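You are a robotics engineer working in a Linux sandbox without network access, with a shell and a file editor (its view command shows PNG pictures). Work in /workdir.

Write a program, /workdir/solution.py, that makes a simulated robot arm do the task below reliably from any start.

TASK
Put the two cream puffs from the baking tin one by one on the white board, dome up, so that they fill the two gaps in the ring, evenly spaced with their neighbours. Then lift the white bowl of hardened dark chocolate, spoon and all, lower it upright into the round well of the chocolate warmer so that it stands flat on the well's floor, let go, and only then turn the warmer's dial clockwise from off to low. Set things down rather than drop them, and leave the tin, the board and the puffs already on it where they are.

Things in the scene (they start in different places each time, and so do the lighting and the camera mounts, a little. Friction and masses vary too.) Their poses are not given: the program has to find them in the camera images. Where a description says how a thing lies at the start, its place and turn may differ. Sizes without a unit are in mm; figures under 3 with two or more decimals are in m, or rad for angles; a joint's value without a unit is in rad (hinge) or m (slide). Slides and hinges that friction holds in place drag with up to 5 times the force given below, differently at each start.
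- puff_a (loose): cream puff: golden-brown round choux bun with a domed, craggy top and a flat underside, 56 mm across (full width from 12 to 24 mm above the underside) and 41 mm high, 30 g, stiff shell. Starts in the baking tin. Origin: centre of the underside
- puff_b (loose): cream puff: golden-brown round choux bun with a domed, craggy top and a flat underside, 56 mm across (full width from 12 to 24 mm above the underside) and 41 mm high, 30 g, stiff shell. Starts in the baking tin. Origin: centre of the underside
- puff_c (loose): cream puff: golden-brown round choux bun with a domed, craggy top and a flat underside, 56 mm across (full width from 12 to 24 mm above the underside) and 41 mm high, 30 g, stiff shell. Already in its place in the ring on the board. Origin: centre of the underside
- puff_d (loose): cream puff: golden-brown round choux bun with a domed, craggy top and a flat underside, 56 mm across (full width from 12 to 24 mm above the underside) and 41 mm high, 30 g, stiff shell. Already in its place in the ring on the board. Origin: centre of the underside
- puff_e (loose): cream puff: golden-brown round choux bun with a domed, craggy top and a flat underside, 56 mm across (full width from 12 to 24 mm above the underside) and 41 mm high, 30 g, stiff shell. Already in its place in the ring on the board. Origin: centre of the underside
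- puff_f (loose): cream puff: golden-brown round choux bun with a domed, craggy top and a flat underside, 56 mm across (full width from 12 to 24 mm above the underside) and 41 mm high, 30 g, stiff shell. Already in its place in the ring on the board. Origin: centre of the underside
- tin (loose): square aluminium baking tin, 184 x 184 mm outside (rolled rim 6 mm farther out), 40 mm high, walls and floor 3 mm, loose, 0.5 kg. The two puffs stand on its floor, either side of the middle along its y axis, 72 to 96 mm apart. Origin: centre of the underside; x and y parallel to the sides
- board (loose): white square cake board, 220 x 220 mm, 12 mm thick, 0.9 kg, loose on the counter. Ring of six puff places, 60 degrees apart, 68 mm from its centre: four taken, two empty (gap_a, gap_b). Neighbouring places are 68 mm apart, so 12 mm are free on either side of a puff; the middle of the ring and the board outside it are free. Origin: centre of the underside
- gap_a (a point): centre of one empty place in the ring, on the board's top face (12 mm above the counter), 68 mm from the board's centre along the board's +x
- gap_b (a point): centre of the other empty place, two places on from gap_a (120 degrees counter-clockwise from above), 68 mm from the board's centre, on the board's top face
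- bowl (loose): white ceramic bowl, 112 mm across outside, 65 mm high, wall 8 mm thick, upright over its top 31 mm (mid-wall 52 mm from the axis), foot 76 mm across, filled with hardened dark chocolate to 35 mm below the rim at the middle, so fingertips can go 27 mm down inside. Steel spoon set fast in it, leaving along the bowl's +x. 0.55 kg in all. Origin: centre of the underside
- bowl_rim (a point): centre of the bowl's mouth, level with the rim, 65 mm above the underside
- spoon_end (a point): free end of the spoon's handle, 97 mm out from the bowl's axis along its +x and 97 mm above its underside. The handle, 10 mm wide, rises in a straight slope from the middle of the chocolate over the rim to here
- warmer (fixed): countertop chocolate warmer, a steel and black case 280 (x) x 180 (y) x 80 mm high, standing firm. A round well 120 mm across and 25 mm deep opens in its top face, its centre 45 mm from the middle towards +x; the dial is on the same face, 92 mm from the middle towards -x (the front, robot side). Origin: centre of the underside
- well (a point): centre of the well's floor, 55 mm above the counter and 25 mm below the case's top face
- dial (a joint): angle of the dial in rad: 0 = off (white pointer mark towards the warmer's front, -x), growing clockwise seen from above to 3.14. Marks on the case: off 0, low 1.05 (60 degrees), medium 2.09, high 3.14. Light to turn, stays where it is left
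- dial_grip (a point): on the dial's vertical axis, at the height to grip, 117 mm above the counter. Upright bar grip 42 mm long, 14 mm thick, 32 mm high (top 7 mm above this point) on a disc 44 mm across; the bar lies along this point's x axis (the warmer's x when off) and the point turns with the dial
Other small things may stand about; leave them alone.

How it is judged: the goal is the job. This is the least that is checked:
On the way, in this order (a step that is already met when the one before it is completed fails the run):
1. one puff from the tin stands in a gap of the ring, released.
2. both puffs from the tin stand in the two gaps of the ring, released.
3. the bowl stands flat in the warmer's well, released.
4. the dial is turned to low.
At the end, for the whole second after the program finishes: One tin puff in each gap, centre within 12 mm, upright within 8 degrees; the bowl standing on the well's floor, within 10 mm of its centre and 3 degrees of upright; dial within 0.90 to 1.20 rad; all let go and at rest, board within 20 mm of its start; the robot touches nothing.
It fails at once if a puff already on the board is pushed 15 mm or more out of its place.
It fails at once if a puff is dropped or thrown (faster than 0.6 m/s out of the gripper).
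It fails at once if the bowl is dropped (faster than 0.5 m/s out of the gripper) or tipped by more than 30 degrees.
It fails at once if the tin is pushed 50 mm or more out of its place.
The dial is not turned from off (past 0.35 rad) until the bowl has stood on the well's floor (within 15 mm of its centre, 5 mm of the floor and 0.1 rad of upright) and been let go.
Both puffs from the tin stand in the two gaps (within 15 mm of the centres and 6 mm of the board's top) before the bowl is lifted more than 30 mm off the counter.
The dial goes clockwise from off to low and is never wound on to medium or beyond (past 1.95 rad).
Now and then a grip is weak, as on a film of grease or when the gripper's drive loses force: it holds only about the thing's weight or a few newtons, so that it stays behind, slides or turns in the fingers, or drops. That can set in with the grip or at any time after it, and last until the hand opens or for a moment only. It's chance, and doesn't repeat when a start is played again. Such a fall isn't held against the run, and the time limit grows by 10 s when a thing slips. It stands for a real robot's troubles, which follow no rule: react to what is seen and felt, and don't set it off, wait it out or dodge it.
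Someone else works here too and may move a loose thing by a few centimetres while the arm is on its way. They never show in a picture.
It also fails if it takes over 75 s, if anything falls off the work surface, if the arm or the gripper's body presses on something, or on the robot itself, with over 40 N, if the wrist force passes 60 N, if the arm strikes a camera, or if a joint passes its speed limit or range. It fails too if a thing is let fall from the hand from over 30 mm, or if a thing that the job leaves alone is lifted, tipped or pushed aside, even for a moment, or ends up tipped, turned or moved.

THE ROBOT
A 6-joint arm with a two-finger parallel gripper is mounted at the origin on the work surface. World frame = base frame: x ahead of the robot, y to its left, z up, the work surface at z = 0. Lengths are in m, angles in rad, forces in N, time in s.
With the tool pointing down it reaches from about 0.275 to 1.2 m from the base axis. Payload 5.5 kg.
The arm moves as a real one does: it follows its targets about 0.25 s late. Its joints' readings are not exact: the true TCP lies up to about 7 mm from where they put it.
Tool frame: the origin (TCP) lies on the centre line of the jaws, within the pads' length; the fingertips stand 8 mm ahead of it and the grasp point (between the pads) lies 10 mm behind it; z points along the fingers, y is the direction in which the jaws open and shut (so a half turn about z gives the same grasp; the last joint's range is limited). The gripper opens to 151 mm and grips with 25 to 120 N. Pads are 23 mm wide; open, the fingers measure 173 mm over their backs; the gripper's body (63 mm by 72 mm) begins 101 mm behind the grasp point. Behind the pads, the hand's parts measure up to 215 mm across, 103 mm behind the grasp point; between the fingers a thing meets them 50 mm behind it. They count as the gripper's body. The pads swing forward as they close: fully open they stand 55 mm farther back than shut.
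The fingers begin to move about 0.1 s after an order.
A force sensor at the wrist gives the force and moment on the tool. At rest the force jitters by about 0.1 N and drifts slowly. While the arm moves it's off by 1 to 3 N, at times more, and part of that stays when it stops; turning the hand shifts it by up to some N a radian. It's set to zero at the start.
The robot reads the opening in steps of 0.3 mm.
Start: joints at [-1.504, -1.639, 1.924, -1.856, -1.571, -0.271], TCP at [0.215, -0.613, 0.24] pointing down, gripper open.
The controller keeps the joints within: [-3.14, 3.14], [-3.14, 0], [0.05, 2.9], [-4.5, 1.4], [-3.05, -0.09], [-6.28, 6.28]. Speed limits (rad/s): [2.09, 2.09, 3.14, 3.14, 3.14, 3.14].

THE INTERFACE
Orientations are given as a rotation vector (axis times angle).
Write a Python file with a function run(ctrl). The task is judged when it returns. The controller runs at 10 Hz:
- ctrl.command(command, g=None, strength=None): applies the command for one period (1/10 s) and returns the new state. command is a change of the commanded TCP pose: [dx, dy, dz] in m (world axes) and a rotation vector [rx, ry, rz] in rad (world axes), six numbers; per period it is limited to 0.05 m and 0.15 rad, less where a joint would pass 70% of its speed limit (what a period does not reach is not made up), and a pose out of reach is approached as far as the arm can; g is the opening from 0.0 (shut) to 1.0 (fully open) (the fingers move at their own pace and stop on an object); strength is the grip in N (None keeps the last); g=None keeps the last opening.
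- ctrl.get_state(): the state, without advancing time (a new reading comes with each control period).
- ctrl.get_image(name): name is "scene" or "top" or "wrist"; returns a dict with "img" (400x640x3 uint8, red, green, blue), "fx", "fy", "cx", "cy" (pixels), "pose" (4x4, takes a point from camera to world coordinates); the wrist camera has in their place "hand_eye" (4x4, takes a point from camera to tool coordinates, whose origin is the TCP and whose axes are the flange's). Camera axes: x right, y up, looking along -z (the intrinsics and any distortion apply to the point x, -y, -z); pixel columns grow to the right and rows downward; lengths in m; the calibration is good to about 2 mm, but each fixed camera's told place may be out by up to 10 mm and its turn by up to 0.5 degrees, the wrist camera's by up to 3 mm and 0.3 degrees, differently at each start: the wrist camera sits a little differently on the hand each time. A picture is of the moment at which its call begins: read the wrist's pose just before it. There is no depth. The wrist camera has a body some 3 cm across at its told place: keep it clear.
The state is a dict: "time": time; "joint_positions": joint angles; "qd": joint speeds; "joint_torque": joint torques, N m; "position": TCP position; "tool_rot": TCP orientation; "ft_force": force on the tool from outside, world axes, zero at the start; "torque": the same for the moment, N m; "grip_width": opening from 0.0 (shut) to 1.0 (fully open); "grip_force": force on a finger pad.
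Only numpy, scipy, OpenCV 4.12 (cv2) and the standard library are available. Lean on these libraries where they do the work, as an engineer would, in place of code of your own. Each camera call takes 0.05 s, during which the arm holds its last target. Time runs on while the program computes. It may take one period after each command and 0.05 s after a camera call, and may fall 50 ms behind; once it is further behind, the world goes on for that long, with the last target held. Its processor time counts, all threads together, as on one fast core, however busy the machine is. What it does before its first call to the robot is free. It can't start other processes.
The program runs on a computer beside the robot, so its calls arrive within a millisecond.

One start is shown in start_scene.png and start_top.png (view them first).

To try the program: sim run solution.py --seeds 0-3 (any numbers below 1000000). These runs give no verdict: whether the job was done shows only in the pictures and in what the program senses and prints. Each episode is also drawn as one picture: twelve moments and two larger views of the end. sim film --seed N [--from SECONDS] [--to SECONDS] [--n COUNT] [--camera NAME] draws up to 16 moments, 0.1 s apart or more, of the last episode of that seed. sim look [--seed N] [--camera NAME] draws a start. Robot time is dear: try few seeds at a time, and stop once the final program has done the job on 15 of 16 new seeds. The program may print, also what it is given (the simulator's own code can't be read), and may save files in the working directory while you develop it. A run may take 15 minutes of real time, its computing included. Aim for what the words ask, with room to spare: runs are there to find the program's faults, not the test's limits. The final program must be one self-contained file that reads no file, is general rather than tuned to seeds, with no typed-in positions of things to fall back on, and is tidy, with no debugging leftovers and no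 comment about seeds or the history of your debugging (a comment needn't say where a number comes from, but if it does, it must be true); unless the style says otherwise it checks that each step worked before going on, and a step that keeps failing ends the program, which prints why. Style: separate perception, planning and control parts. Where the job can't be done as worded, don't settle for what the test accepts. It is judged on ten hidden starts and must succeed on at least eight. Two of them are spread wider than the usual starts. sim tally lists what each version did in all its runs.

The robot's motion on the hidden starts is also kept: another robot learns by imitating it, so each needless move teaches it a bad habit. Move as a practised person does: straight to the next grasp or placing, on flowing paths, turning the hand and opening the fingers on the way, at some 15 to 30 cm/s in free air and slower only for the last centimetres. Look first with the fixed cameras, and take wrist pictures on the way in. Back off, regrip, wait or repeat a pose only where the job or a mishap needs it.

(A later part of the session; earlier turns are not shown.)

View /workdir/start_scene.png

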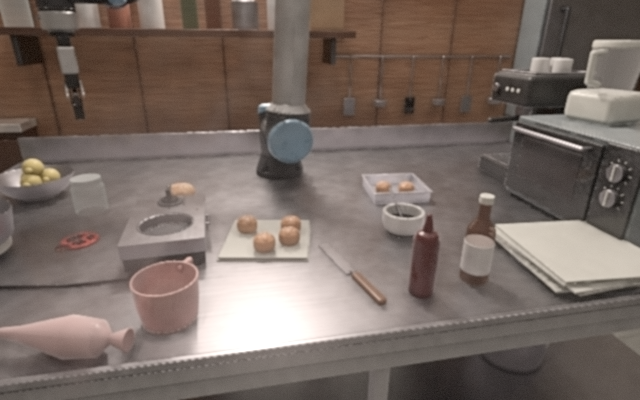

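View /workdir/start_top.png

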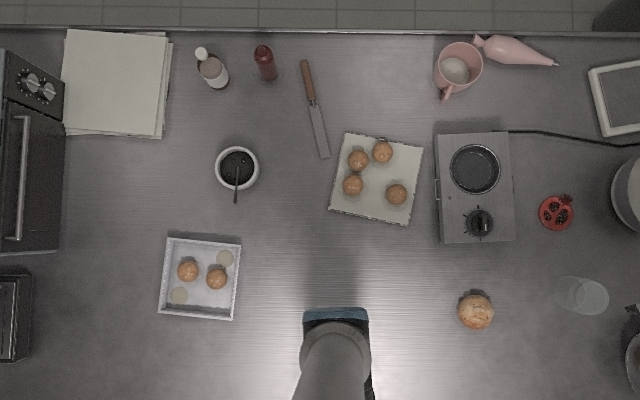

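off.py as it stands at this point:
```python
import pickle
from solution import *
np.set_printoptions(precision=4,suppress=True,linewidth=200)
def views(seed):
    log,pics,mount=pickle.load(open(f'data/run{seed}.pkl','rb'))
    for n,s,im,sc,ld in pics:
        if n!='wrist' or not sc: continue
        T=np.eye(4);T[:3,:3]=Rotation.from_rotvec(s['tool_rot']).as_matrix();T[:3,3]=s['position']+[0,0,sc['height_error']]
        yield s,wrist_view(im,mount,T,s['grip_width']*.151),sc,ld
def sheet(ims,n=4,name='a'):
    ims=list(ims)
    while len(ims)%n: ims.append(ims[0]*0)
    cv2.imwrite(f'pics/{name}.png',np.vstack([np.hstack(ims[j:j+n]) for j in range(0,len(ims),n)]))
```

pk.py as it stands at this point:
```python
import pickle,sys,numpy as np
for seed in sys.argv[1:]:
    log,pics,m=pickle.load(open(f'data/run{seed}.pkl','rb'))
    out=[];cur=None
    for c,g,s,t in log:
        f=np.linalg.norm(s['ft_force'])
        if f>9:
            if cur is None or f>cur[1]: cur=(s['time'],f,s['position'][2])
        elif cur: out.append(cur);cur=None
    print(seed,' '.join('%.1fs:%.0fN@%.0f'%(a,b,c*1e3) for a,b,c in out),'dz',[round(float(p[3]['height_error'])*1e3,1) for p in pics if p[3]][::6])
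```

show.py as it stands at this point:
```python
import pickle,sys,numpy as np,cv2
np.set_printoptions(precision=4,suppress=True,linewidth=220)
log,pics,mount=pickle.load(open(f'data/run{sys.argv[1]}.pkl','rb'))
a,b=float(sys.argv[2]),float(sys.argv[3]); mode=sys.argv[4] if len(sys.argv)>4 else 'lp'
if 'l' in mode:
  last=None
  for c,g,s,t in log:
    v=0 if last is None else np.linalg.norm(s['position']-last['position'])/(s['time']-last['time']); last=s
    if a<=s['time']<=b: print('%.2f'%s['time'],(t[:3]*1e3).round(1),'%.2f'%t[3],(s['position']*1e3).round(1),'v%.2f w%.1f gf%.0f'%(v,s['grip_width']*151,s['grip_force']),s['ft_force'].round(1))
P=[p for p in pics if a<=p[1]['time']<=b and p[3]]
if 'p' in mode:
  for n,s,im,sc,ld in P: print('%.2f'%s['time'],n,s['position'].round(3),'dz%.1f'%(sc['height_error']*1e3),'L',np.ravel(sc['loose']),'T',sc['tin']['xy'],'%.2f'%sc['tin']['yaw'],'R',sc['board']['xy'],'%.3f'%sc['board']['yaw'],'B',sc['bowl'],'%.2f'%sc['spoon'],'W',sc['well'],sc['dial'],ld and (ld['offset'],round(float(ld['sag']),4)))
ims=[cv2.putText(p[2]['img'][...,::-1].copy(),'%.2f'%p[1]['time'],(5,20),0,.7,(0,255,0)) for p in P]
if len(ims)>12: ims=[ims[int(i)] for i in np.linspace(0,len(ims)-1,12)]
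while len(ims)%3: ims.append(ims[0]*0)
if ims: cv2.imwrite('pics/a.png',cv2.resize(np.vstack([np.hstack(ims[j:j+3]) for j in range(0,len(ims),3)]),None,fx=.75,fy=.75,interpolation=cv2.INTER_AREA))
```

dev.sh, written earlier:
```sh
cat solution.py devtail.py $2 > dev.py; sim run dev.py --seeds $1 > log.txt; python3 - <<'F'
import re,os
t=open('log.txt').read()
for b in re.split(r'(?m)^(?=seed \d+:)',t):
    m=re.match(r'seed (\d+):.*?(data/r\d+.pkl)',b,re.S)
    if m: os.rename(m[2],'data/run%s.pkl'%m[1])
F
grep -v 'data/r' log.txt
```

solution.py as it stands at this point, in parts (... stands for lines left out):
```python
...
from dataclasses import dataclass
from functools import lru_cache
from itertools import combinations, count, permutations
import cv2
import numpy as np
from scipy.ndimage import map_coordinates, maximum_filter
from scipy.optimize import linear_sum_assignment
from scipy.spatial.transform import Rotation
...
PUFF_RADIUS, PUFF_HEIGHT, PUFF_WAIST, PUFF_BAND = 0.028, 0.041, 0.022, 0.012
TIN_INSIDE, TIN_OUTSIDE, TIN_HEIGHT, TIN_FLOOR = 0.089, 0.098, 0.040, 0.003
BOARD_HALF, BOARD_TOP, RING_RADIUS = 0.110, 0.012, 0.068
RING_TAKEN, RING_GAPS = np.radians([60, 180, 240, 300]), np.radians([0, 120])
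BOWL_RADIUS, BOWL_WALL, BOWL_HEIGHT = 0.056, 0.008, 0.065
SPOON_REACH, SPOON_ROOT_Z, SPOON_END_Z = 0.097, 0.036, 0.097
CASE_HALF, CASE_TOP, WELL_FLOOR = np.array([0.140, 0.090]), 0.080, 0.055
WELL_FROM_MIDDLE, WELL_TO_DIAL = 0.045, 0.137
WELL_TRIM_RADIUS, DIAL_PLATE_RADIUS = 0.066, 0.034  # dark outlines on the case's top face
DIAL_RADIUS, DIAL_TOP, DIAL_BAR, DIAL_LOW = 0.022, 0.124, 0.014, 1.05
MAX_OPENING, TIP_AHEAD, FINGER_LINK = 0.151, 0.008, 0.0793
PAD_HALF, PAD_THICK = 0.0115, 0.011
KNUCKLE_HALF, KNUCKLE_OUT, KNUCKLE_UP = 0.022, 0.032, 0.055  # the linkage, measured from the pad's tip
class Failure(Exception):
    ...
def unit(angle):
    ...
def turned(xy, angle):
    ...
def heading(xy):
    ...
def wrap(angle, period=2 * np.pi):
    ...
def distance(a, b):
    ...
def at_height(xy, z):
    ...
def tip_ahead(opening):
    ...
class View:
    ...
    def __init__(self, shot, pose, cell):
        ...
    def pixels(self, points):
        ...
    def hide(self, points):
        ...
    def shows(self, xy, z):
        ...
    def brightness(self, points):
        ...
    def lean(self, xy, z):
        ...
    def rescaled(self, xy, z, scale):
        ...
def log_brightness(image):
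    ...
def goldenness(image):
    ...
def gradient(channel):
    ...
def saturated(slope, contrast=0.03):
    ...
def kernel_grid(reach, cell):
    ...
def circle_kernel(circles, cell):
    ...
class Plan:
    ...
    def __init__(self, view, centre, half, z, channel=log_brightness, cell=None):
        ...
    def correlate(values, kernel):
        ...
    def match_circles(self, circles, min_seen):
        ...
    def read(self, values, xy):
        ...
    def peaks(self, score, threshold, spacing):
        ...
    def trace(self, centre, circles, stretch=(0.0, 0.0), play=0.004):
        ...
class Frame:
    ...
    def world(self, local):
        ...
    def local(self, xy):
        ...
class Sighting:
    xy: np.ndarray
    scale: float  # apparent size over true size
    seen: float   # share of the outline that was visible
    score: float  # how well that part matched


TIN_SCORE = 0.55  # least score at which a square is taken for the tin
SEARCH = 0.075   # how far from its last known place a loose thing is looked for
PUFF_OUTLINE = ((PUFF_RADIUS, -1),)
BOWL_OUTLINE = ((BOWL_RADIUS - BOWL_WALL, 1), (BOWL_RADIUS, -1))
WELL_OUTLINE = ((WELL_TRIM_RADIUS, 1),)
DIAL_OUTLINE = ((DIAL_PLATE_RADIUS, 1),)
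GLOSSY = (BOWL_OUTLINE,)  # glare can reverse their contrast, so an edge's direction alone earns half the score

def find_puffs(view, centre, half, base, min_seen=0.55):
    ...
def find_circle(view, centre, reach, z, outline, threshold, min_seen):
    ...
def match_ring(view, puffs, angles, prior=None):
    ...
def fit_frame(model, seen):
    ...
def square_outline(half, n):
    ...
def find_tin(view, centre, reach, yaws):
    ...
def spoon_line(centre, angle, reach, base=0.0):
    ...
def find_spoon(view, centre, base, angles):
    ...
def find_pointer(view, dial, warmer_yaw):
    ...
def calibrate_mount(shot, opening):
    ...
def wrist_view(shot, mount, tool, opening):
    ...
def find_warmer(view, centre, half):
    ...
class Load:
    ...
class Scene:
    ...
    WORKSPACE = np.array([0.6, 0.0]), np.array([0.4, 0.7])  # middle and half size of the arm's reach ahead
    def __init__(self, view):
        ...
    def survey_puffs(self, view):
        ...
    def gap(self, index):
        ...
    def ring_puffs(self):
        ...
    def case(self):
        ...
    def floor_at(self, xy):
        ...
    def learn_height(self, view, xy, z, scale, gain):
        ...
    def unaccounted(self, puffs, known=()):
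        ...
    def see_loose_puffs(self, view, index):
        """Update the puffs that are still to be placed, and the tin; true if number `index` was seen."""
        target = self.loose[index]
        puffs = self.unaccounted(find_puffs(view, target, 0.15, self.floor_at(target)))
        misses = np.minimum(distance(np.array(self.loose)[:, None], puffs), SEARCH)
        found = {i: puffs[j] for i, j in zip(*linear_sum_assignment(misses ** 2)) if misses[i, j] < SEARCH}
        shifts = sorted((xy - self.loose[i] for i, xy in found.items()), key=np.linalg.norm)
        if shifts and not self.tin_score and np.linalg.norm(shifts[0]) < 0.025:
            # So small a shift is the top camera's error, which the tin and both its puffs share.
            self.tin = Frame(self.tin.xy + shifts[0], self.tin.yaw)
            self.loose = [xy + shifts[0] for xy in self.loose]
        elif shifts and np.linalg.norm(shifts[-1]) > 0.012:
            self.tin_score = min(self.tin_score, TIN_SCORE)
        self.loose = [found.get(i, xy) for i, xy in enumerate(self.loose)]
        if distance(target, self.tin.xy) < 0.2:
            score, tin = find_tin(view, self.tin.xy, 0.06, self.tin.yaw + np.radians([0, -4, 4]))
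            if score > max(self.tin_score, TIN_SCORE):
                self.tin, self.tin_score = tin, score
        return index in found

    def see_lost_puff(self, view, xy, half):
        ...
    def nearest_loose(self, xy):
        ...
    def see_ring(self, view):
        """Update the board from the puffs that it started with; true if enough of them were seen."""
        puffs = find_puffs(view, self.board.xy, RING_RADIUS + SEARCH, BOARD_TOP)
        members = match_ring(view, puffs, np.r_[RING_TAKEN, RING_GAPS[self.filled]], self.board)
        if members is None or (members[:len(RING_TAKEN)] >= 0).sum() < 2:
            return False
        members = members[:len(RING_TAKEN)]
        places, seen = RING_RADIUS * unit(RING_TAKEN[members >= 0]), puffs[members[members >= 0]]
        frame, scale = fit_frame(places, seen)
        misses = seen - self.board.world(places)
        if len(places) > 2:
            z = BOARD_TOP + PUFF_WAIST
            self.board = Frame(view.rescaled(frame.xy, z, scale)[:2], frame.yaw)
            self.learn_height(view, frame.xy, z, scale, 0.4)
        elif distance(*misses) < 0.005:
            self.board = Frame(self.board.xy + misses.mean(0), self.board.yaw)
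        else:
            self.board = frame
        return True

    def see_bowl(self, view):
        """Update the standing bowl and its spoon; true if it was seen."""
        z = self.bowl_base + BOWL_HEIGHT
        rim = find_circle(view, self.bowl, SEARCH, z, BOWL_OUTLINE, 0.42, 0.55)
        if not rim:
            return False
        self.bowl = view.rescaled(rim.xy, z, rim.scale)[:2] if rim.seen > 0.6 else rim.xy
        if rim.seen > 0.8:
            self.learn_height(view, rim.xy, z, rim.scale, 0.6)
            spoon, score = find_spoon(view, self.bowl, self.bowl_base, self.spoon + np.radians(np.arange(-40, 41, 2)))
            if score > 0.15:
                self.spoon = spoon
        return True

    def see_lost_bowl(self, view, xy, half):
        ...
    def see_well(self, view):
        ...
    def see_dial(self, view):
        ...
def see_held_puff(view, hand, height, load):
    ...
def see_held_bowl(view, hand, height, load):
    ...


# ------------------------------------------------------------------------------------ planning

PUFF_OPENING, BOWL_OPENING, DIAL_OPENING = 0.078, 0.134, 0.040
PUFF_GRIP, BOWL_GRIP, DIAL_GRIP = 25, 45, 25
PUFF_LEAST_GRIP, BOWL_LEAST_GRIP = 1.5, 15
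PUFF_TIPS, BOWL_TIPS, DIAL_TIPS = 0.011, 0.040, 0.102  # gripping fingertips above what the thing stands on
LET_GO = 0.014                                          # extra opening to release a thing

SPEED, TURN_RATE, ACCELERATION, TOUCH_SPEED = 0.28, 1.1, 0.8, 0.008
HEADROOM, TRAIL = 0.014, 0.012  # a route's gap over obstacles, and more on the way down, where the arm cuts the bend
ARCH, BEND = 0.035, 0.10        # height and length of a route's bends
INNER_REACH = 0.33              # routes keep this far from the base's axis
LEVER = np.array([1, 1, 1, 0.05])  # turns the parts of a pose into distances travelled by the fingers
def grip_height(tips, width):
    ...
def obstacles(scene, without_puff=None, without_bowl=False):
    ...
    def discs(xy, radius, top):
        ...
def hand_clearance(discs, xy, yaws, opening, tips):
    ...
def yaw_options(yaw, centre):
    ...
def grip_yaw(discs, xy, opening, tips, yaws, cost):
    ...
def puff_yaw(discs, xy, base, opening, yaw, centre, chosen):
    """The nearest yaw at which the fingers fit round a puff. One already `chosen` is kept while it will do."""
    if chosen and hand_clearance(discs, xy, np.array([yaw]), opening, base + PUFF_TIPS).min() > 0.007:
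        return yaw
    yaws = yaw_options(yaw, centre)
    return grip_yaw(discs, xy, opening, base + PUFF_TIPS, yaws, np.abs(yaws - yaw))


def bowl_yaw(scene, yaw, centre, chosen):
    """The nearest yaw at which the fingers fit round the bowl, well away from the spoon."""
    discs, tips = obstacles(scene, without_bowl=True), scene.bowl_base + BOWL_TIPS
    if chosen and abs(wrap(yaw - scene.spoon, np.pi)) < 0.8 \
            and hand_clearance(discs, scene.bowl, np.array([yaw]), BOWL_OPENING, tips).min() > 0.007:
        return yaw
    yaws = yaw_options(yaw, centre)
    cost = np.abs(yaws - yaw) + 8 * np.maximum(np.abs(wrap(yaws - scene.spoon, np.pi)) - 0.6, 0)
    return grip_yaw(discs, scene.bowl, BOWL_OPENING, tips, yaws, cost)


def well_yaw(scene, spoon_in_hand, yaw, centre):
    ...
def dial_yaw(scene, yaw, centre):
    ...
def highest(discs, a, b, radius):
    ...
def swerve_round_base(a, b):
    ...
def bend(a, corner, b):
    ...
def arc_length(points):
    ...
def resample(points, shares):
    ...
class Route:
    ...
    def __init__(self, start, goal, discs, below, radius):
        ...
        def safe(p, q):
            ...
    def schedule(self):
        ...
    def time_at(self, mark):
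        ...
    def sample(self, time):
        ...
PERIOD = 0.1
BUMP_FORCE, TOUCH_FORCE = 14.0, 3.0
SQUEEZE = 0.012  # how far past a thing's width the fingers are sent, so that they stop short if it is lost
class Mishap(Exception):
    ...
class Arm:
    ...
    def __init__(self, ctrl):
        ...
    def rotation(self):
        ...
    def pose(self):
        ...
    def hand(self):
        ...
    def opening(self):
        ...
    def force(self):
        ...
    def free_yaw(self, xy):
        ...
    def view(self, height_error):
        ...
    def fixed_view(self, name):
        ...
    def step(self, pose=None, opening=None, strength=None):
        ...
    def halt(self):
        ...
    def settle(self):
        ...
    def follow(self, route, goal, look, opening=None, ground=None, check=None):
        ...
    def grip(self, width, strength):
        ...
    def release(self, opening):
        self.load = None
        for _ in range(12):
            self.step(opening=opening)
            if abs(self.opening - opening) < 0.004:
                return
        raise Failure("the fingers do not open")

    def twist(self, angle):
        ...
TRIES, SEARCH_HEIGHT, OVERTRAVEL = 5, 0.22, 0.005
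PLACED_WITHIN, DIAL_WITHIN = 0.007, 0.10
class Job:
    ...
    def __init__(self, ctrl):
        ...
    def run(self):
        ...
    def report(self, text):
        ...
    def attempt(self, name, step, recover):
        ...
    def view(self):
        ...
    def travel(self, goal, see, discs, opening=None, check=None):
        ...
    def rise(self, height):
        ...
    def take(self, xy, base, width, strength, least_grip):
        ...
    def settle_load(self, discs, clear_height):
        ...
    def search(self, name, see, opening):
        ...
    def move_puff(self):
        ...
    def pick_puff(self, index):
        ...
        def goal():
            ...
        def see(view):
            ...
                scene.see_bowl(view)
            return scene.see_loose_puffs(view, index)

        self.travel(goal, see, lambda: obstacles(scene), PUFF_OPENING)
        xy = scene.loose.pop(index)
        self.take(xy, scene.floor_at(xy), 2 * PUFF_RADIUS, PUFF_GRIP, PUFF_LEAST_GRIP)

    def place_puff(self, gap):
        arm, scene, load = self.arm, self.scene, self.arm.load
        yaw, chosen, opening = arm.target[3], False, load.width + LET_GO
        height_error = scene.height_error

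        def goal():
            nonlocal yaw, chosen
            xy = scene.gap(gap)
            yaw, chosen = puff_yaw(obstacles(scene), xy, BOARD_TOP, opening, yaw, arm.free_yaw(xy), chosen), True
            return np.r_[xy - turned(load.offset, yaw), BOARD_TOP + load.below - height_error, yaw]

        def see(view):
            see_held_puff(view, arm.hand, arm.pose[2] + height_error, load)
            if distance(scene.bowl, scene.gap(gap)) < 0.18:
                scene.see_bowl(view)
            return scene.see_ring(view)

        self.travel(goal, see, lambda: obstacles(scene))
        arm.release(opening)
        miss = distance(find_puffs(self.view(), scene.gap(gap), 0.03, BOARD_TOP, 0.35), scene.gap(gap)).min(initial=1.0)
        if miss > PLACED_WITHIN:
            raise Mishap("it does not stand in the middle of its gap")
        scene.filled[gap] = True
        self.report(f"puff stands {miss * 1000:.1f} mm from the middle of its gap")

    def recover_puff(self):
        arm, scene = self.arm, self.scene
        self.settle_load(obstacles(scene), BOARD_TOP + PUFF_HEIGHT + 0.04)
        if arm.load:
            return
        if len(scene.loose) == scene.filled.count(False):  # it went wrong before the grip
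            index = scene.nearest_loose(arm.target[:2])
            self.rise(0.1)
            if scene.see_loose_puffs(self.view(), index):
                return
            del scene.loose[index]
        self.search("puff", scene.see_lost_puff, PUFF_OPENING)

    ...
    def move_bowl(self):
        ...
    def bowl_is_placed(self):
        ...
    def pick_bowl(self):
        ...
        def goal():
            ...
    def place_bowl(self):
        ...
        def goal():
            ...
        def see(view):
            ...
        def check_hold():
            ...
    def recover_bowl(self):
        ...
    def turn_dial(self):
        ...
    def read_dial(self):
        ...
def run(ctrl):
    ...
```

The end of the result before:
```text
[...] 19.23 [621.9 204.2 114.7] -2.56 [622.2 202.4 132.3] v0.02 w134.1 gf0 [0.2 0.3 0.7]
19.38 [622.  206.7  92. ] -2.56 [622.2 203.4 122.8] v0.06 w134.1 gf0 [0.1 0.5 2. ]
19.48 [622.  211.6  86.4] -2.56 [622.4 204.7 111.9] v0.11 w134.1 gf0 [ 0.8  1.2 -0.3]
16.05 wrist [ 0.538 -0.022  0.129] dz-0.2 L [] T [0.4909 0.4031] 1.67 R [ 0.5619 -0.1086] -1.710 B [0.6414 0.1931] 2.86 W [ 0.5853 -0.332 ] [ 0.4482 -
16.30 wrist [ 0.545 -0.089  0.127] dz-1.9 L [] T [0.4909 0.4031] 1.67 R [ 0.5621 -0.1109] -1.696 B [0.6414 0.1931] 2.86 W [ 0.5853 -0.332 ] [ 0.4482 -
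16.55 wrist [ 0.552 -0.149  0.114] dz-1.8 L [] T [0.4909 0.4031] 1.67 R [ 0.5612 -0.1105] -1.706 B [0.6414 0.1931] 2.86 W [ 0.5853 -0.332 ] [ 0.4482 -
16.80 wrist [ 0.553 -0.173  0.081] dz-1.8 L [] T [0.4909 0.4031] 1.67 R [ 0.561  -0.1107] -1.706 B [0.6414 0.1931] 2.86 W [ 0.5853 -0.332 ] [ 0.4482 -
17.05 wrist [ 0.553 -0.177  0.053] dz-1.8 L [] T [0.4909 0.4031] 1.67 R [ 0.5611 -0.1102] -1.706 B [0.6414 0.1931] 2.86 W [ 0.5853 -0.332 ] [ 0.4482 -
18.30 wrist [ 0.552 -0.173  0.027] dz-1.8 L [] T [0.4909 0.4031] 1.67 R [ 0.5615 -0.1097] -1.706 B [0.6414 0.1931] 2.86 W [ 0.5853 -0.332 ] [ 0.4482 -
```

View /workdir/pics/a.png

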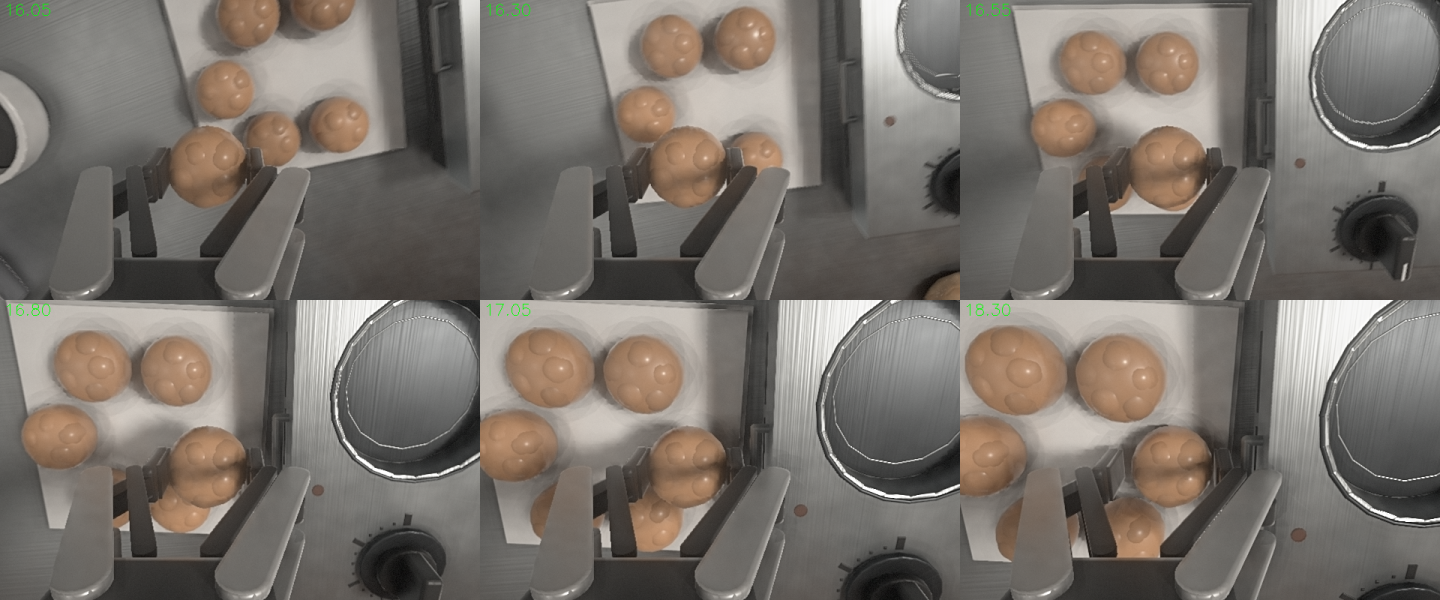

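```bash
cd /workdir; cat > t13.py <<'E'
from off import *
V=list(views(134)); sc=V[-1][2]; print(sc['well'],sc['dial'],sc['warmer_yaw'])
F=Frame(sc['well']-.045*unit(sc['warmer_yaw']),sc['warmer_yaw']); print('hand in case frame',F.local(np.array([.5525,-.1771])))
rows=[]
for z in (.045,.06,.08):
  for s,v,_,_ in V:
    if min(abs(s['time']-t) for t in (16.05,16.3,16.55,17.05))>.03: continue
    X,Y=np.meshgrid(np.linspace(.06,-.06,360),np.linspace(.13,.06,210),indexing='ij')
    uv=v.pixels(at_height(F.world(np.stack([X,Y],-1)),z)).astype('f4')
    o=cv2.remap(v.image,uv[...,0],uv[...,1],cv2.INTER_CUBIC)[...,::-1]; o=(255*(o/255.)**.6).astype('u1').copy()
    for y in(.09,.1,.11): u=int((.13-y)*3000); cv2.line(o,(u,0),(u,15),(0,255,0));cv2.line(o,(u,345),(u,360),(0,255,0))
    rows.append(o)
sheet(rows,4)
cams=[pickle.load(open(f'data/s{i}.pkl','rb'))['top'] for i in range(16)]
pose=np.eye(4); pose[:3,3]=np.mean([c['pose'][:3,3] for c in cams],0); pose[:3,:3]=Rotation.from_matrix([c['pose'][:3,:3] for c in cams]).mean().as_matrix()
r=[]
for k in range(2,62):
    s=Scene(View(dict(cams[0],img=cv2.imread(f'pics/look_{k}.png')[...,::-1].copy()),pose,.002)); c=s.case()
    g=min((c.local(s.gap(i)) for i in(0,1)),key=lambda p:p[1]); b=c.local(s.board.world(square_outline(.11,20)[0])); b=b[np.abs(b[:,0])<.14,1].min()
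    r.append((round((g[1]-.09)*1e3),round(g[0]*1e3),round((b-.09)*1e3),k+98))
print(sorted(r)[:10]); print(sorted(x[2] for x in r)[:10])
E
python3 t13.py; sim film --seed 134 --from 17.9 --to 18.5 --n 4 --camera scene
```

View /workdir/pics/a.png

```text
[ 0.5911 -0.3241] [ 0.4523 -0.3158] -0.06198415944964046
hand in case frame [-0.0027  0.1443]
[(54, -2, 5, 134), (71, 62, 7, 117), (79, 114, 23, 112), (88, -4, 24, 105), (93, 41, 30, 129), (100, 16, 6, 144), (104, -35, 30, 120), (104, -13, 17, 132), (105, -110, 10, 104), (108, -85, 51, 123)]
[5, 6, 7, 10, 16, 17, 19, 21, 21, 22]
picture: /workdir/pics/part_1_134.png
```

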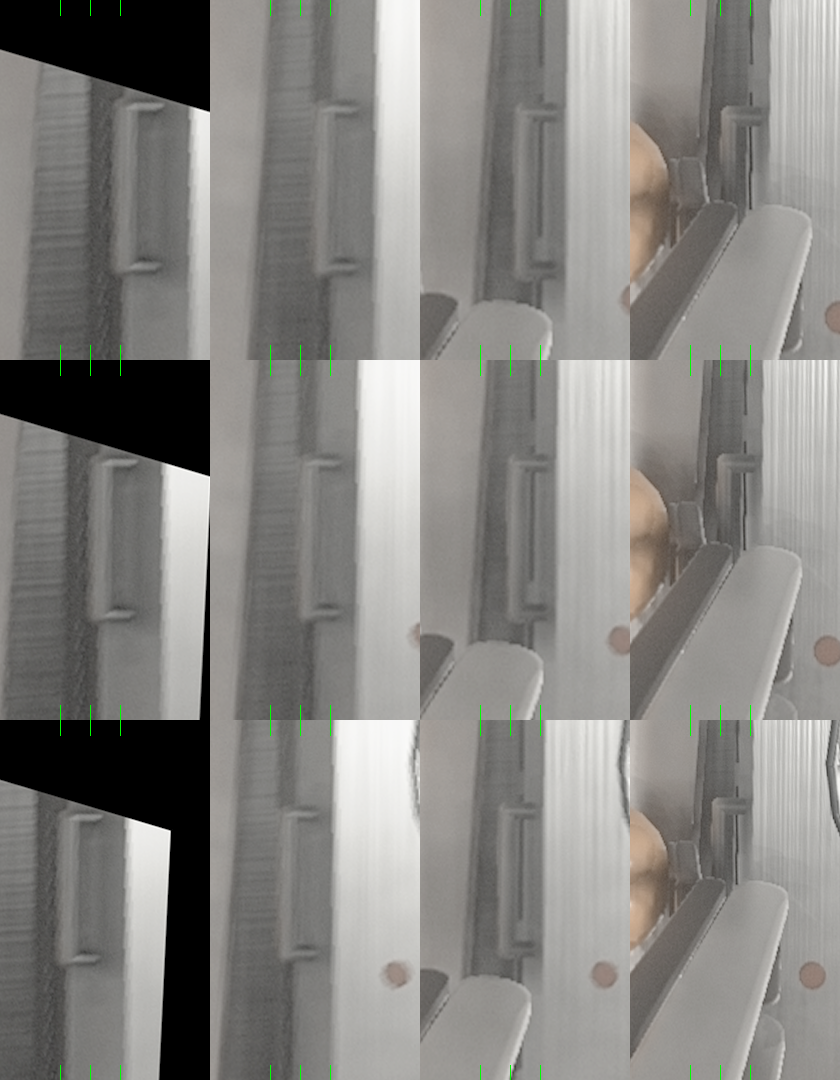

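```bash
cd /workdir; python3 - <<'E'
s=open('solution.py').read()
def rep(a,b):
    global s
    assert s.count(a)>=1,a
    s=s.replace(a,b)
def cut(a,b,new):
    global s
    i=s.index(a);j=s.index(b,i) if b else len(s); s=s[:i]+new+s[j:]
rep("= 0.011, 0.040, 0.102","= 0.012, 0.044, 0.102")
rep("LET_GO = 0.014                                          # extra opening to release a thing","LET_GO, LET_GO_TIGHT = 0.014, 0.006                     # extra opening to release a thing")
cut("        if len(places) > 2:","    def see_bowl",'''        if len(places) > 2:
            z = BOARD_TOP + PUFF_WAIST
            self.learn_height(view, frame.xy, z, scale, 0.4)
            frame = Frame(view.rescaled(frame.xy, z, scale)[:2], frame.yaw)
        elif distance(*misses) < 0.005:
            frame = Frame(self.board.xy + misses.mean(0), self.board.yaw)
        shift, self.board = frame.xy - self.board.xy, frame
        if np.linalg.norm(shift) < CAMERA_ERROR:  # the warmer next to it is out by about as much
            self.well, self.dial = self.well + shift, self.dial + shift
        return True

''')
rep("np.linalg.norm(shifts[0]) < 0.025","np.linalg.norm(shifts[0]) < CAMERA_ERROR")
rep("TIN_SCORE = 0.55  # least","CAMERA_ERROR = 0.025  # the most by which the top camera misplaces things\nTIN_SCORE = 0.55      # least")
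rep("SEARCH = 0.075   #","SEARCH = 0.075        #")
rep('''def bowl_yaw(''','''def puff_place(scene, gap):
    """Where to set a puff down in a gap, and by how much to open the fingers there.

    Hard by the warmer the fingers' linkage has no room, so the puff goes a little towards the ring's centre.
    """
    xy = scene.gap(gap)
    room = np.linalg.norm(np.maximum(np.abs(scene.case().local(xy)) - CASE_HALF, 0)) - PUFF_RADIUS - KNUCKLE_OUT
    inward = np.clip(LET_GO_TIGHT / 2 - room, 0, 0.007)
    return xy + (scene.board.xy - xy) * inward / RING_RADIUS, LET_GO if room > LET_GO else LET_GO_TIGHT


def bowl_yaw(''')
cut("    def place_puff","    def recover_puff",'''    def place_puff(self, gap):
        arm, scene, load = self.arm, self.scene, self.arm.load
        yaw, chosen = arm.target[3], False
        height_error = scene.height_error  # as at the grip, so that it cancels out

        def goal():
            nonlocal yaw, chosen
            xy, let_go = puff_place(scene, gap)
            yaw = puff_yaw(obstacles(scene), xy, BOARD_TOP, load.width + let_go, yaw, arm.free_yaw(xy), chosen)
            chosen = True
            return np.r_[xy - turned(load.offset, yaw), BOARD_TOP + load.below - height_error, yaw]

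        def see(view):
            see_held_puff(view, arm.hand, arm.pose[2] + height_error, load)
            if distance(scene.bowl, scene.gap(gap)) < 0.18:
                scene.see_bowl(view)
            return scene.see_ring(view)

        self.travel(goal, see, lambda: obstacles(scene))
        xy, let_go = puff_place(scene, gap)
        arm.release(load.width + let_go)
        puffs = find_puffs(self.view(), xy, 0.03, BOARD_TOP, min_seen=0.35)
        miss = distance(puffs, scene.gap(gap)).min(initial=np.inf)
        if miss > min(PLACED_WITHIN + distance(xy, scene.gap(gap)), 0.010):
            raise Mishap("it does not stand in the middle of its gap")
        scene.filled[gap] = True
        self.report(f"puff stands {miss * 1000:.1f} mm from the middle of its gap")

''')
rep("abs(self.opening - opening) < 0.004","abs(self.opening - opening) < 0.003")
open('solution.py','w').write(s)
E
bash dev.sh 134; python3 pk.py 134; python3 show.py 134 17.4 19 l; awk 'length>120{print FNR": "length}' solution.py; sed -n 1,330p solution.py
```

```text
seed 134: ran (32.66 s, 0.31 s of it while the program computed)
  peaks (forces smoothed over 0.04 s; joint_speed as a share of its limit): {'wrist_N': 15.82, 'joint_speed': 0.43}; upsets: ['bowl was moved 31 mm at 4.6 s']
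  printed:
     10.0 s: puff stands 0.4 mm from the middle of its gap
     18.2 s: puff stands 5.8 mm from the middle of its gap
     25.8 s: bowl stands 0.5 mm from the middle of the well
     31.2 s: dial stands at 1.04 rad
seed 134 drawn, picture: /workdir/pics/film_60_134.png
1 run
134 9.7s:14N@27 17.9s:16N@29 21.5s:11N@32 25.5s:11N@87 29.7s:15N@109 dz [0.0, -1.2, -0.1, -0.2, 0.9, 0.9, 0.9]
17.41 [ 552.5 -170.7   29.8] -0.13 [ 552.6 -170.7   33.5] v0.03 w54.2 gf32 [ 0.5  0.4 -0.5]
17.51 [ 552.5 -170.7   29. ] -0.13 [ 552.5 -170.7   31.7] v0.02 w54.2 gf32 [0.4 0.2 0.2]
17.61 [ 552.5 -170.7   28.2] -0.13 [ 552.5 -170.7   30.5] v0.01 w54.2 gf32 [0.3 0.  0.3]
17.71 [ 552.5 -170.7   27.4] -0.13 [ 552.5 -170.7   29.4] v0.01 w54.2 gf32 [0.  0.2 0.4]
17.81 [ 552.5 -170.7   26.6] -0.13 [ 552.7 -170.8   28.7] v0.01 w54.2 gf33 [-1.7  1.9 11.4]
17.91 [ 552.7 -170.8   30.9] -0.13 [ 553.2 -171.2   28.7] v0.01 w54.2 gf33 [-2.1  2.3 15.8]
18.01 [ 552.7 -170.8   28.7] -0.13 [ 552.9 -171.    28.9] v0.00 w54.2 gf32 [1.  0.2 0.6]
18.11 [ 552.7 -170.8   28.7] -0.13 [ 552.7 -170.8   29. ] v0.00 w54.2 gf32 [ 0.7 -0.   0.3]
18.21 [ 552.7 -170.8   28.7] -0.13 [ 552.7 -170.8   28.9] v0.00 w60.3 gf0 [0.5 0.2 0.3]
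18.36 [ 552.7 -170.8   34.8] -0.13 [ 552.6 -170.7   29. ] v0.00 w60.3 gf0 [ 0.4  0.  -0.1]
18.46 [ 552.7 -170.8   48.8] -0.13 [ 552.5 -170.7   31. ] v0.02 w60.3 gf0 [ 1.3  0.4 -1.4]
18.56 [ 552.7 -170.8   70.8] -0.13 [ 552.5 -170.7   37.5] v0.06 w60.3 gf0 [ 0.3  0.  -1.3]
18.66 [ 552.7 -170.8   98.5] -0.13 [ 552.6 -170.8   49.9] v0.12 w60.3 gf0 [ 0.2  0.8 -1.6]
18.76 [ 554.  -165.4  124.3] -0.13 [ 553.1 -170.8   68.5] v0.19 w74.9 gf0 [ 1.1  0.3 -1.2]
18.86 [ 557.7 -150.1  143.2] -0.13 [ 554.1 -169.2   90.8] v0.22 w90.8 gf0 [ 0.7 -1.6 -0.1]
18.96 [ 563.6 -125.9  155.2] -0.13 [ 556.1 -162.5  112.7] v0.23 w106.7 gf0 [0.9 0.2 1.2]
"""Fill the ring of cream puffs, stand the chocolate bowl in the warmer and turn its dial to low.

Perception  finds the things in the top picture and follows them in wrist pictures.
Planning    chooses how to turn the hand and lays out smooth routes over the obstacles.
Control     follows the routes, works the fingers and feels for contact.
Job         strings the steps together, checks each one and repeats it if it went wrong.

Lengths are in m, angles in rad, forces in N. A pose is (x, y, z, yaw) of the TCP, pointing down.
"""
from dataclasses import dataclass
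from functools import lru_cache
from itertools import combinations, count, permutations

import cv2
import numpy as np
from scipy.ndimage import map_coordinates, maximum_filter
from scipy.optimize import linear_sum_assignment
from scipy.spatial.transform import Rotation

cv2.setNumThreads(1)

# ---------------------------------------------------------------------------------- dimensions

PUFF_RADIUS, PUFF_HEIGHT, PUFF_WAIST, PUFF_BAND = 0.028, 0.041, 0.022, 0.012
TIN_INSIDE, TIN_OUTSIDE, TIN_HEIGHT, TIN_FLOOR = 0.089, 0.098, 0.040, 0.003
BOARD_HALF, BOARD_TOP, RING_RADIUS = 0.110, 0.012, 0.068
RING_TAKEN, RING_GAPS = np.radians([60, 180, 240, 300]), np.radians([0, 120])
BOWL_RADIUS, BOWL_WALL, BOWL_HEIGHT = 0.056, 0.008, 0.065
SPOON_REACH, SPOON_ROOT_Z, SPOON_END_Z = 0.097, 0.036, 0.097
CASE_HALF, CASE_TOP, WELL_FLOOR = np.array([0.140, 0.090]), 0.080, 0.055
WELL_FROM_MIDDLE, WELL_TO_DIAL = 0.045, 0.137
WELL_TRIM_RADIUS, DIAL_PLATE_RADIUS = 0.066, 0.034  # dark outlines on the case's top face
DIAL_RADIUS, DIAL_TOP, DIAL_BAR, DIAL_LOW = 0.022, 0.124, 0.014, 1.05

MAX_OPENING, TIP_AHEAD, FINGER_LINK = 0.151, 0.008, 0.0793
PAD_HALF, PAD_THICK = 0.0115, 0.011
KNUCKLE_HALF, KNUCKLE_OUT, KNUCKLE_UP = 0.022, 0.032, 0.055  # the linkage, measured from the pad's tip


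class Failure(Exception):
    """The job cannot go on."""


def unit(angle):
    return np.stack([np.cos(angle), np.sin(angle)], -1)


def turned(xy, angle):
    c, s = np.cos(angle), np.sin(angle)
    return np.asarray(xy) @ np.array([[c, s], [-s, c]])


def heading(xy):
    return np.arctan2(xy[1], xy[0])


def wrap(angle, period=2 * np.pi):
    return (angle + period / 2) % period - period / 2


def distance(a, b):
    return np.linalg.norm(np.subtract(a, b), axis=-1)


def at_height(xy, z):
    xy = np.asarray(xy)
    return np.concatenate([xy, np.broadcast_to(z, xy.shape[:-1])[..., None]], -1)


def tip_ahead(opening):
    """How far the fingertips stand ahead of the TCP: they swing back on an arc as they open."""
    return TIP_AHEAD - FINGER_LINK + np.sqrt(FINGER_LINK ** 2 - (opening / 2) ** 2)


# ---------------------------------------------------------------------------------- perception

class View:
    """A picture with its camera model and a mask of the pixels that the hand does not hide."""

    def __init__(self, shot, pose, cell):
        self.image, self.eye, self.cell = shot["img"], pose[:3, 3], cell
        lens = np.array([[shot["fx"], 0, -shot["cx"]], [0, -shot["fy"], -shot["cy"]], [0, 0, -1]])
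        self.matrix = lens @ np.linalg.inv(pose)[:3]
        self.free = np.zeros(self.image.shape[:2], np.uint8)
        self.free[3:-3, 3:-3] = 1

    def pixels(self, points):
        p = points @ self.matrix[:, :3].T + self.matrix[:, 3]
        return p[..., :2] / p[..., 2:]

    def hide(self, points):
        hull = cv2.convexHull(np.round(self.pixels(points)).astype(np.int32))
        cv2.fillConvexPoly(self.free, hull, 0)
        cv2.polylines(self.free, [hull], True, 0, 7)

    def shows(self, xy, z):
        """Whether points lie in the picture and clear of the hand."""
        at = np.moveaxis(self.pixels(at_height(np.atleast_2d(xy), z))[..., ::-1], -1, 0)
        return map_coordinates(self.free, at, order=0) > 0

    def brightness(self, points):
        """Log brightness at world points, and whether each of them can be seen."""
        at = np.moveaxis(self.pixels(points)[..., ::-1], -1, 0)
        return (map_coordinates(log_brightness(self.image), at, order=1, mode="nearest"),
                map_coordinates(self.free, at, order=0) > 0)

    def lean(self, xy, z):
        """Sideways run of the line of sight to a point, per unit of height."""
        return (xy - self.eye[:2]) / (self.eye[2] - z)

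    def rescaled(self, xy, z, scale):
        """Where a thing really is that looked `scale` times its size when taken to be at (xy, z)."""
        return self.eye + (at_height(xy, z) - self.eye) / scale


def log_brightness(image):
    return np.log(cv2.cvtColor(image, cv2.COLOR_RGB2GRAY).astype(np.float32) + 12)


def goldenness(image):
    """About 1 on golden-brown pastry and 0 on grey or white, however bright."""
    r, g, b = cv2.split(image.astype(np.float32))
    return 6 * (r - b) / (r + g + b + 20)


def gradient(channel):
    smooth = cv2.GaussianBlur(channel, (0, 0), 1.0)
    return np.stack([cv2.Sobel(smooth, cv2.CV_32F, dx, 1 - dx, scale=1 / 8) for dx in (1, 0)])


def saturated(slope, contrast=0.03):
    """Gradient whose length levels off at 1, so that faint and glaring edges count alike."""
    return slope / np.sqrt((slope * slope).sum(0) + contrast ** 2)


def kernel_grid(reach, cell):
    n = int(reach / cell) + 4
    return np.mgrid[-n:n + 1, -n:n + 1][::-1] * cell


@lru_cache(maxsize=None)
def circle_kernel(circles, cell):
    """Signed weight and outward direction, per cell, of (radius, sign) circles; sign +1 is brighter outside."""
    x, y = kernel_grid(max(r for r, _ in circles), cell)
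    line = sum(sign * np.exp(-0.5 * ((np.hypot(x, y) - r) / cell) ** 2) for r, sign in circles)
    return line / np.abs(line).sum(), np.arctan2(y, x)


class Plan:
    """Bird's-eye resampling of a view on a level plane, in which outlines have their true size."""

    def __init__(self, view, centre, half, z, channel=log_brightness, cell=None):
        self.cell = cell = cell or view.cell
        self.corner = np.asarray(centre) - half
        size = tuple(int(n) for n in np.broadcast_to(2 * np.asarray(half) / cell, 2))
        warp = view.matrix @ np.array([[cell, 0, self.corner[0]], [0, cell, self.corner[1]], [0, 0, z], [0, 0, 1]])
        image = cv2.warpPerspective(view.image, warp, size, flags=cv2.WARP_INVERSE_MAP | cv2.INTER_LINEAR,
                                    borderMode=cv2.BORDER_REPLICATE)
        self.free = cv2.warpPerspective(view.free, warp, size, flags=cv2.WARP_INVERSE_MAP).astype(np.float32)
        self.values = channel(image)
        self.slope = gradient(self.values) * self.free
        self.gx, self.gy = saturated(self.slope)

    @staticmethod
    def correlate(values, kernel):
        return cv2.filter2D(values, -1, kernel.astype(np.float32), borderType=cv2.BORDER_CONSTANT)

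    def match_circles(self, circles, min_seen):
        """Per cell, how well the visible part of the circles fits there."""
        line, angle = circle_kernel(circles, self.cell)
        fit = self.correlate(self.gx, line * np.cos(angle)) + self.correlate(self.gy, line * np.sin(angle))
        if circles in GLOSSY:
            along = (self.correlate(self.gx ** 2 - self.gy ** 2, np.abs(line) * np.cos(2 * angle))
                     + self.correlate(2 * self.gx * self.gy, np.abs(line) * np.sin(2 * angle)))
            fit = (fit + along) / 2
        return fit / np.maximum(self.correlate(self.free, np.abs(line)), min_seen)

    def read(self, values, xy):
        at = np.moveaxis(((xy - self.corner) / self.cell)[..., ::-1], -1, 0)
        return map_coordinates(values, at.reshape(2, -1), order=1).reshape(at.shape[1:])

    def peaks(self, score, threshold, spacing):
        """Local maxima as (xy, score), best first, interpolated between the cells."""
        top = (score == maximum_filter(score, int(2 * spacing / self.cell))) & (score > threshold)
        found = []
        for j, i in np.argwhere(top[1:-1, 1:-1]) + 1:
            step = [(a - c) / min(2 * (a - 2 * b + c), -1e-9) for a, b, c in
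                    (score[j, i - 1:i + 2], score[j - 1:j + 2, i])]
            found.append((self.corner + (np.array([i, j]) + step) * self.cell, score[j, i]))
        return sorted(found, key=lambda peak: -peak[1])

    def trace(self, centre, circles, stretch=(0.0, 0.0), play=0.004):
        """Fit round outlines, drawn out by +-`stretch`, to the edges near them: centre, scale and share seen."""
        rays = unit(np.linspace(0, 2 * np.pi, 72, endpoint=False))
        steps = np.linspace(-play, play, 33)
        response, seen = 0, True
        for radius, sign in circles:
            reach = radius + np.abs(rays @ stretch)[:, None] + steps
            xy = centre + reach[..., None] * rays[:, None]
            response += sign * (self.read(self.slope[0], xy) * rays[:, :1] + self.read(self.slope[1], xy) * rays[:, 1:])
            seen &= self.read(self.free, xy).min(1) > 0.5
        good = seen & (response.max(1) > 0.01)
        design, misses = np.c_[rays, np.ones(len(rays))][good], steps[response.argmax(1)][good]
        fit = np.zeros(3)
        for spread in (0.004, 0.002, 0.001, 0.0007, 0.0007):
            weight = 1 / (1 + ((misses - design @ fit) / spread) ** 2)
            fit = np.linalg.solve(design.T * weight @ design + np.diag([0.1, 0.1, 1.0]), design.T * weight @ misses)
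        return centre + fit[:2], 1 + fit[2] / np.mean([r for r, _ in circles]), good.mean()


@dataclass
class Frame:
    xy: np.ndarray
    yaw: float

    def world(self, local):
        return self.xy + turned(local, self.yaw)

    def local(self, xy):
        return turned(xy - self.xy, -self.yaw)


@dataclass
class Sighting:
    xy: np.ndarray
    scale: float  # apparent size over true size
    seen: float   # share of the outline that was visible
    score: float  # how well that part matched


CAMERA_ERROR = 0.025  # the most by which the top camera misplaces things
TIN_SCORE = 0.55      # least score at which a square is taken for the tin
SEARCH = 0.075        # how far from its last known place a loose thing is looked for
PUFF_OUTLINE = ((PUFF_RADIUS, -1),)
BOWL_OUTLINE = ((BOWL_RADIUS - BOWL_WALL, 1), (BOWL_RADIUS, -1))
WELL_OUTLINE = ((WELL_TRIM_RADIUS, 1),)
DIAL_OUTLINE = ((DIAL_PLATE_RADIUS, 1),)
GLOSSY = (BOWL_OUTLINE,)  # glare can reverse their contrast, so an edge's direction alone earns half the score


def find_puffs(view, centre, half, base, min_seen=0.55):
    """Centres of the puffs standing at height `base` in a square about `centre`."""
    plan = Plan(view, centre, half + PUFF_RADIUS, base + PUFF_WAIST, goldenness, max(view.cell, 0.0015))
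    score = plan.match_circles(PUFF_OUTLINE, min_seen)
    golden = cv2.blur(plan.values * plan.free, (15, 15)) > 0.4 * cv2.blur(plan.free, (15, 15))
    return np.array([plan.trace(xy, PUFF_OUTLINE, view.lean(xy, base + PUFF_WAIST) * PUFF_BAND / 2, 0.006)[0]
                     for xy, _ in plan.peaks(score * golden, 0.7, PUFF_RADIUS)]).reshape(-1, 2)


def find_circle(view, centre, reach, z, outline, threshold, min_seen):
    """Sighting of a round outline at height `z` within `reach` of `centre`, or None."""
    plan = Plan(view, centre, reach + outline[-1][0] + 0.008, z)
    score = plan.match_circles(outline, min_seen)
    for xy, peak in plan.peaks(score, threshold, 0.01):
        if distance(xy, centre) < reach:
            return Sighting(*plan.trace(xy, outline, play=0.003), peak)
    return None


def match_ring(view, puffs, angles, prior=None):
    """Which puff stands in each of the ring's places at `angles` (-1 for none), or None if no ring fits.

    Places in plain sight without a puff count against a fit, which tells it from its shifted copies.
    """
    places = RING_RADIUS * unit(angles)
    best, best_cost = None, np.inf
    for a, b in combinations(puffs, 2):
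        for p, q in permutations(places, 2):
            if abs(distance(a, b) - distance(p, q)) > 0.012:
                continue
            yaw = heading(b - a) - heading(q - p)
            frame = Frame((a + b) / 2 - turned((p + q) / 2, yaw), yaw)
            moved = distance(frame.xy, prior.xy) if prior else 0.0
            if prior and (abs(wrap(yaw - prior.yaw)) > 0.45 or moved > SEARCH):
                continue
            misses = distance(frame.world(places)[:, None], puffs)
            hit = misses.min(1) < 0.012
            missing = view.shows(frame.world(places), BOARD_TOP + PUFF_WAIST) & ~hit
            cost = 0.7 * missing.sum() - hit.sum() + 20 * (misses.min(1)[hit].mean() + moved)
            if cost < best_cost:
                best, best_cost = np.where(hit, misses.argmin(1), -1), cost
    return best


def fit_frame(model, seen):
    """Frame and scale that carry the model points onto the seen ones."""
    m, s = (model - model.mean(0)) @ [1, 1j], (seen - seen.mean(0)) @ [1, 1j]
    spin = np.vdot(m, s) / np.vdot(m, m)
    yaw, scale = np.angle(spin), abs(spin)
    return Frame(seen.mean(0) - scale * turned(model.mean(0), yaw), yaw), scale


def square_outline(half, n):
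    """Points along the sides of a rectangle, and the sides' outward normals."""
    normals = np.repeat(unit(np.arange(4) * np.pi / 2), n, 0)
    along = np.tile(np.linspace(-1, 1, n), 4)[:, None] * turned(normals, np.pi / 2)
    return (normals + along) * half, normals


def find_tin(view, centre, reach, yaws):
    """Score and frame of the tin's bright square rim near `centre`; both pairs of its sides must show."""
    plan = Plan(view, centre, reach + 1.45 * TIN_OUTSIDE, TIN_HEIGHT, cell=0.002)
    rim, normals = square_outline((TIN_INSIDE + TIN_OUTSIDE) / 2, 30)
    span, size = int(reach / plan.cell), plan.values.shape[::-1]
    values = cv2.GaussianBlur(plan.values, (0, 0), 0.9)
    best = (0.0, None)
    for yaw in yaws:
        cells = np.round((centre + turned(rim, yaw) - plan.corner) / plan.cell).astype(int)
        scores = []
        for axis, across in enumerate(unit(yaw + np.array([0, np.pi / 2])) * 0.006 / plan.cell):
            flanks = [cv2.warpAffine(values, np.c_[np.eye(2), side * across], size) for side in (-1, 1)]
            steps = np.tanh((values - np.stack(flanks)) / 0.08)
            # A rim mostly outshines both its flanks, but against a glaring counter it only differs from them.
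            layers = np.stack([(steps.min(0) / 2 + np.abs(steps).prod(0)) / 1.5 * plan.free, plan.free])
            sides = cells[np.abs(normals[:, axis]) > 0.5]
            ridge, seen = sum(layers[:, j - span:j + span + 1, i - span:i + span + 1] for i, j in sides) / len(sides)
            scores.append(ridge / np.maximum(seen, 0.25))
        _, peak, _, at = cv2.minMaxLoc(np.minimum(*scores) + 0.2 * np.maximum(*scores))
        if peak > best[0]:
            best = (peak, Frame(centre + (np.array(at) - span) * plan.cell, yaw))
    return best


def spoon_line(centre, angle, reach, base=0.0):
    z = base + np.interp(reach, [0, SPOON_REACH], [SPOON_ROOT_Z, SPOON_END_Z])
    return at_height(centre + unit(angle)[..., None, :] * reach[:, None], z)


def find_spoon(view, centre, base, angles):
    """Direction of the spoon's handle: the ray that differs most from both of its flanks."""
```

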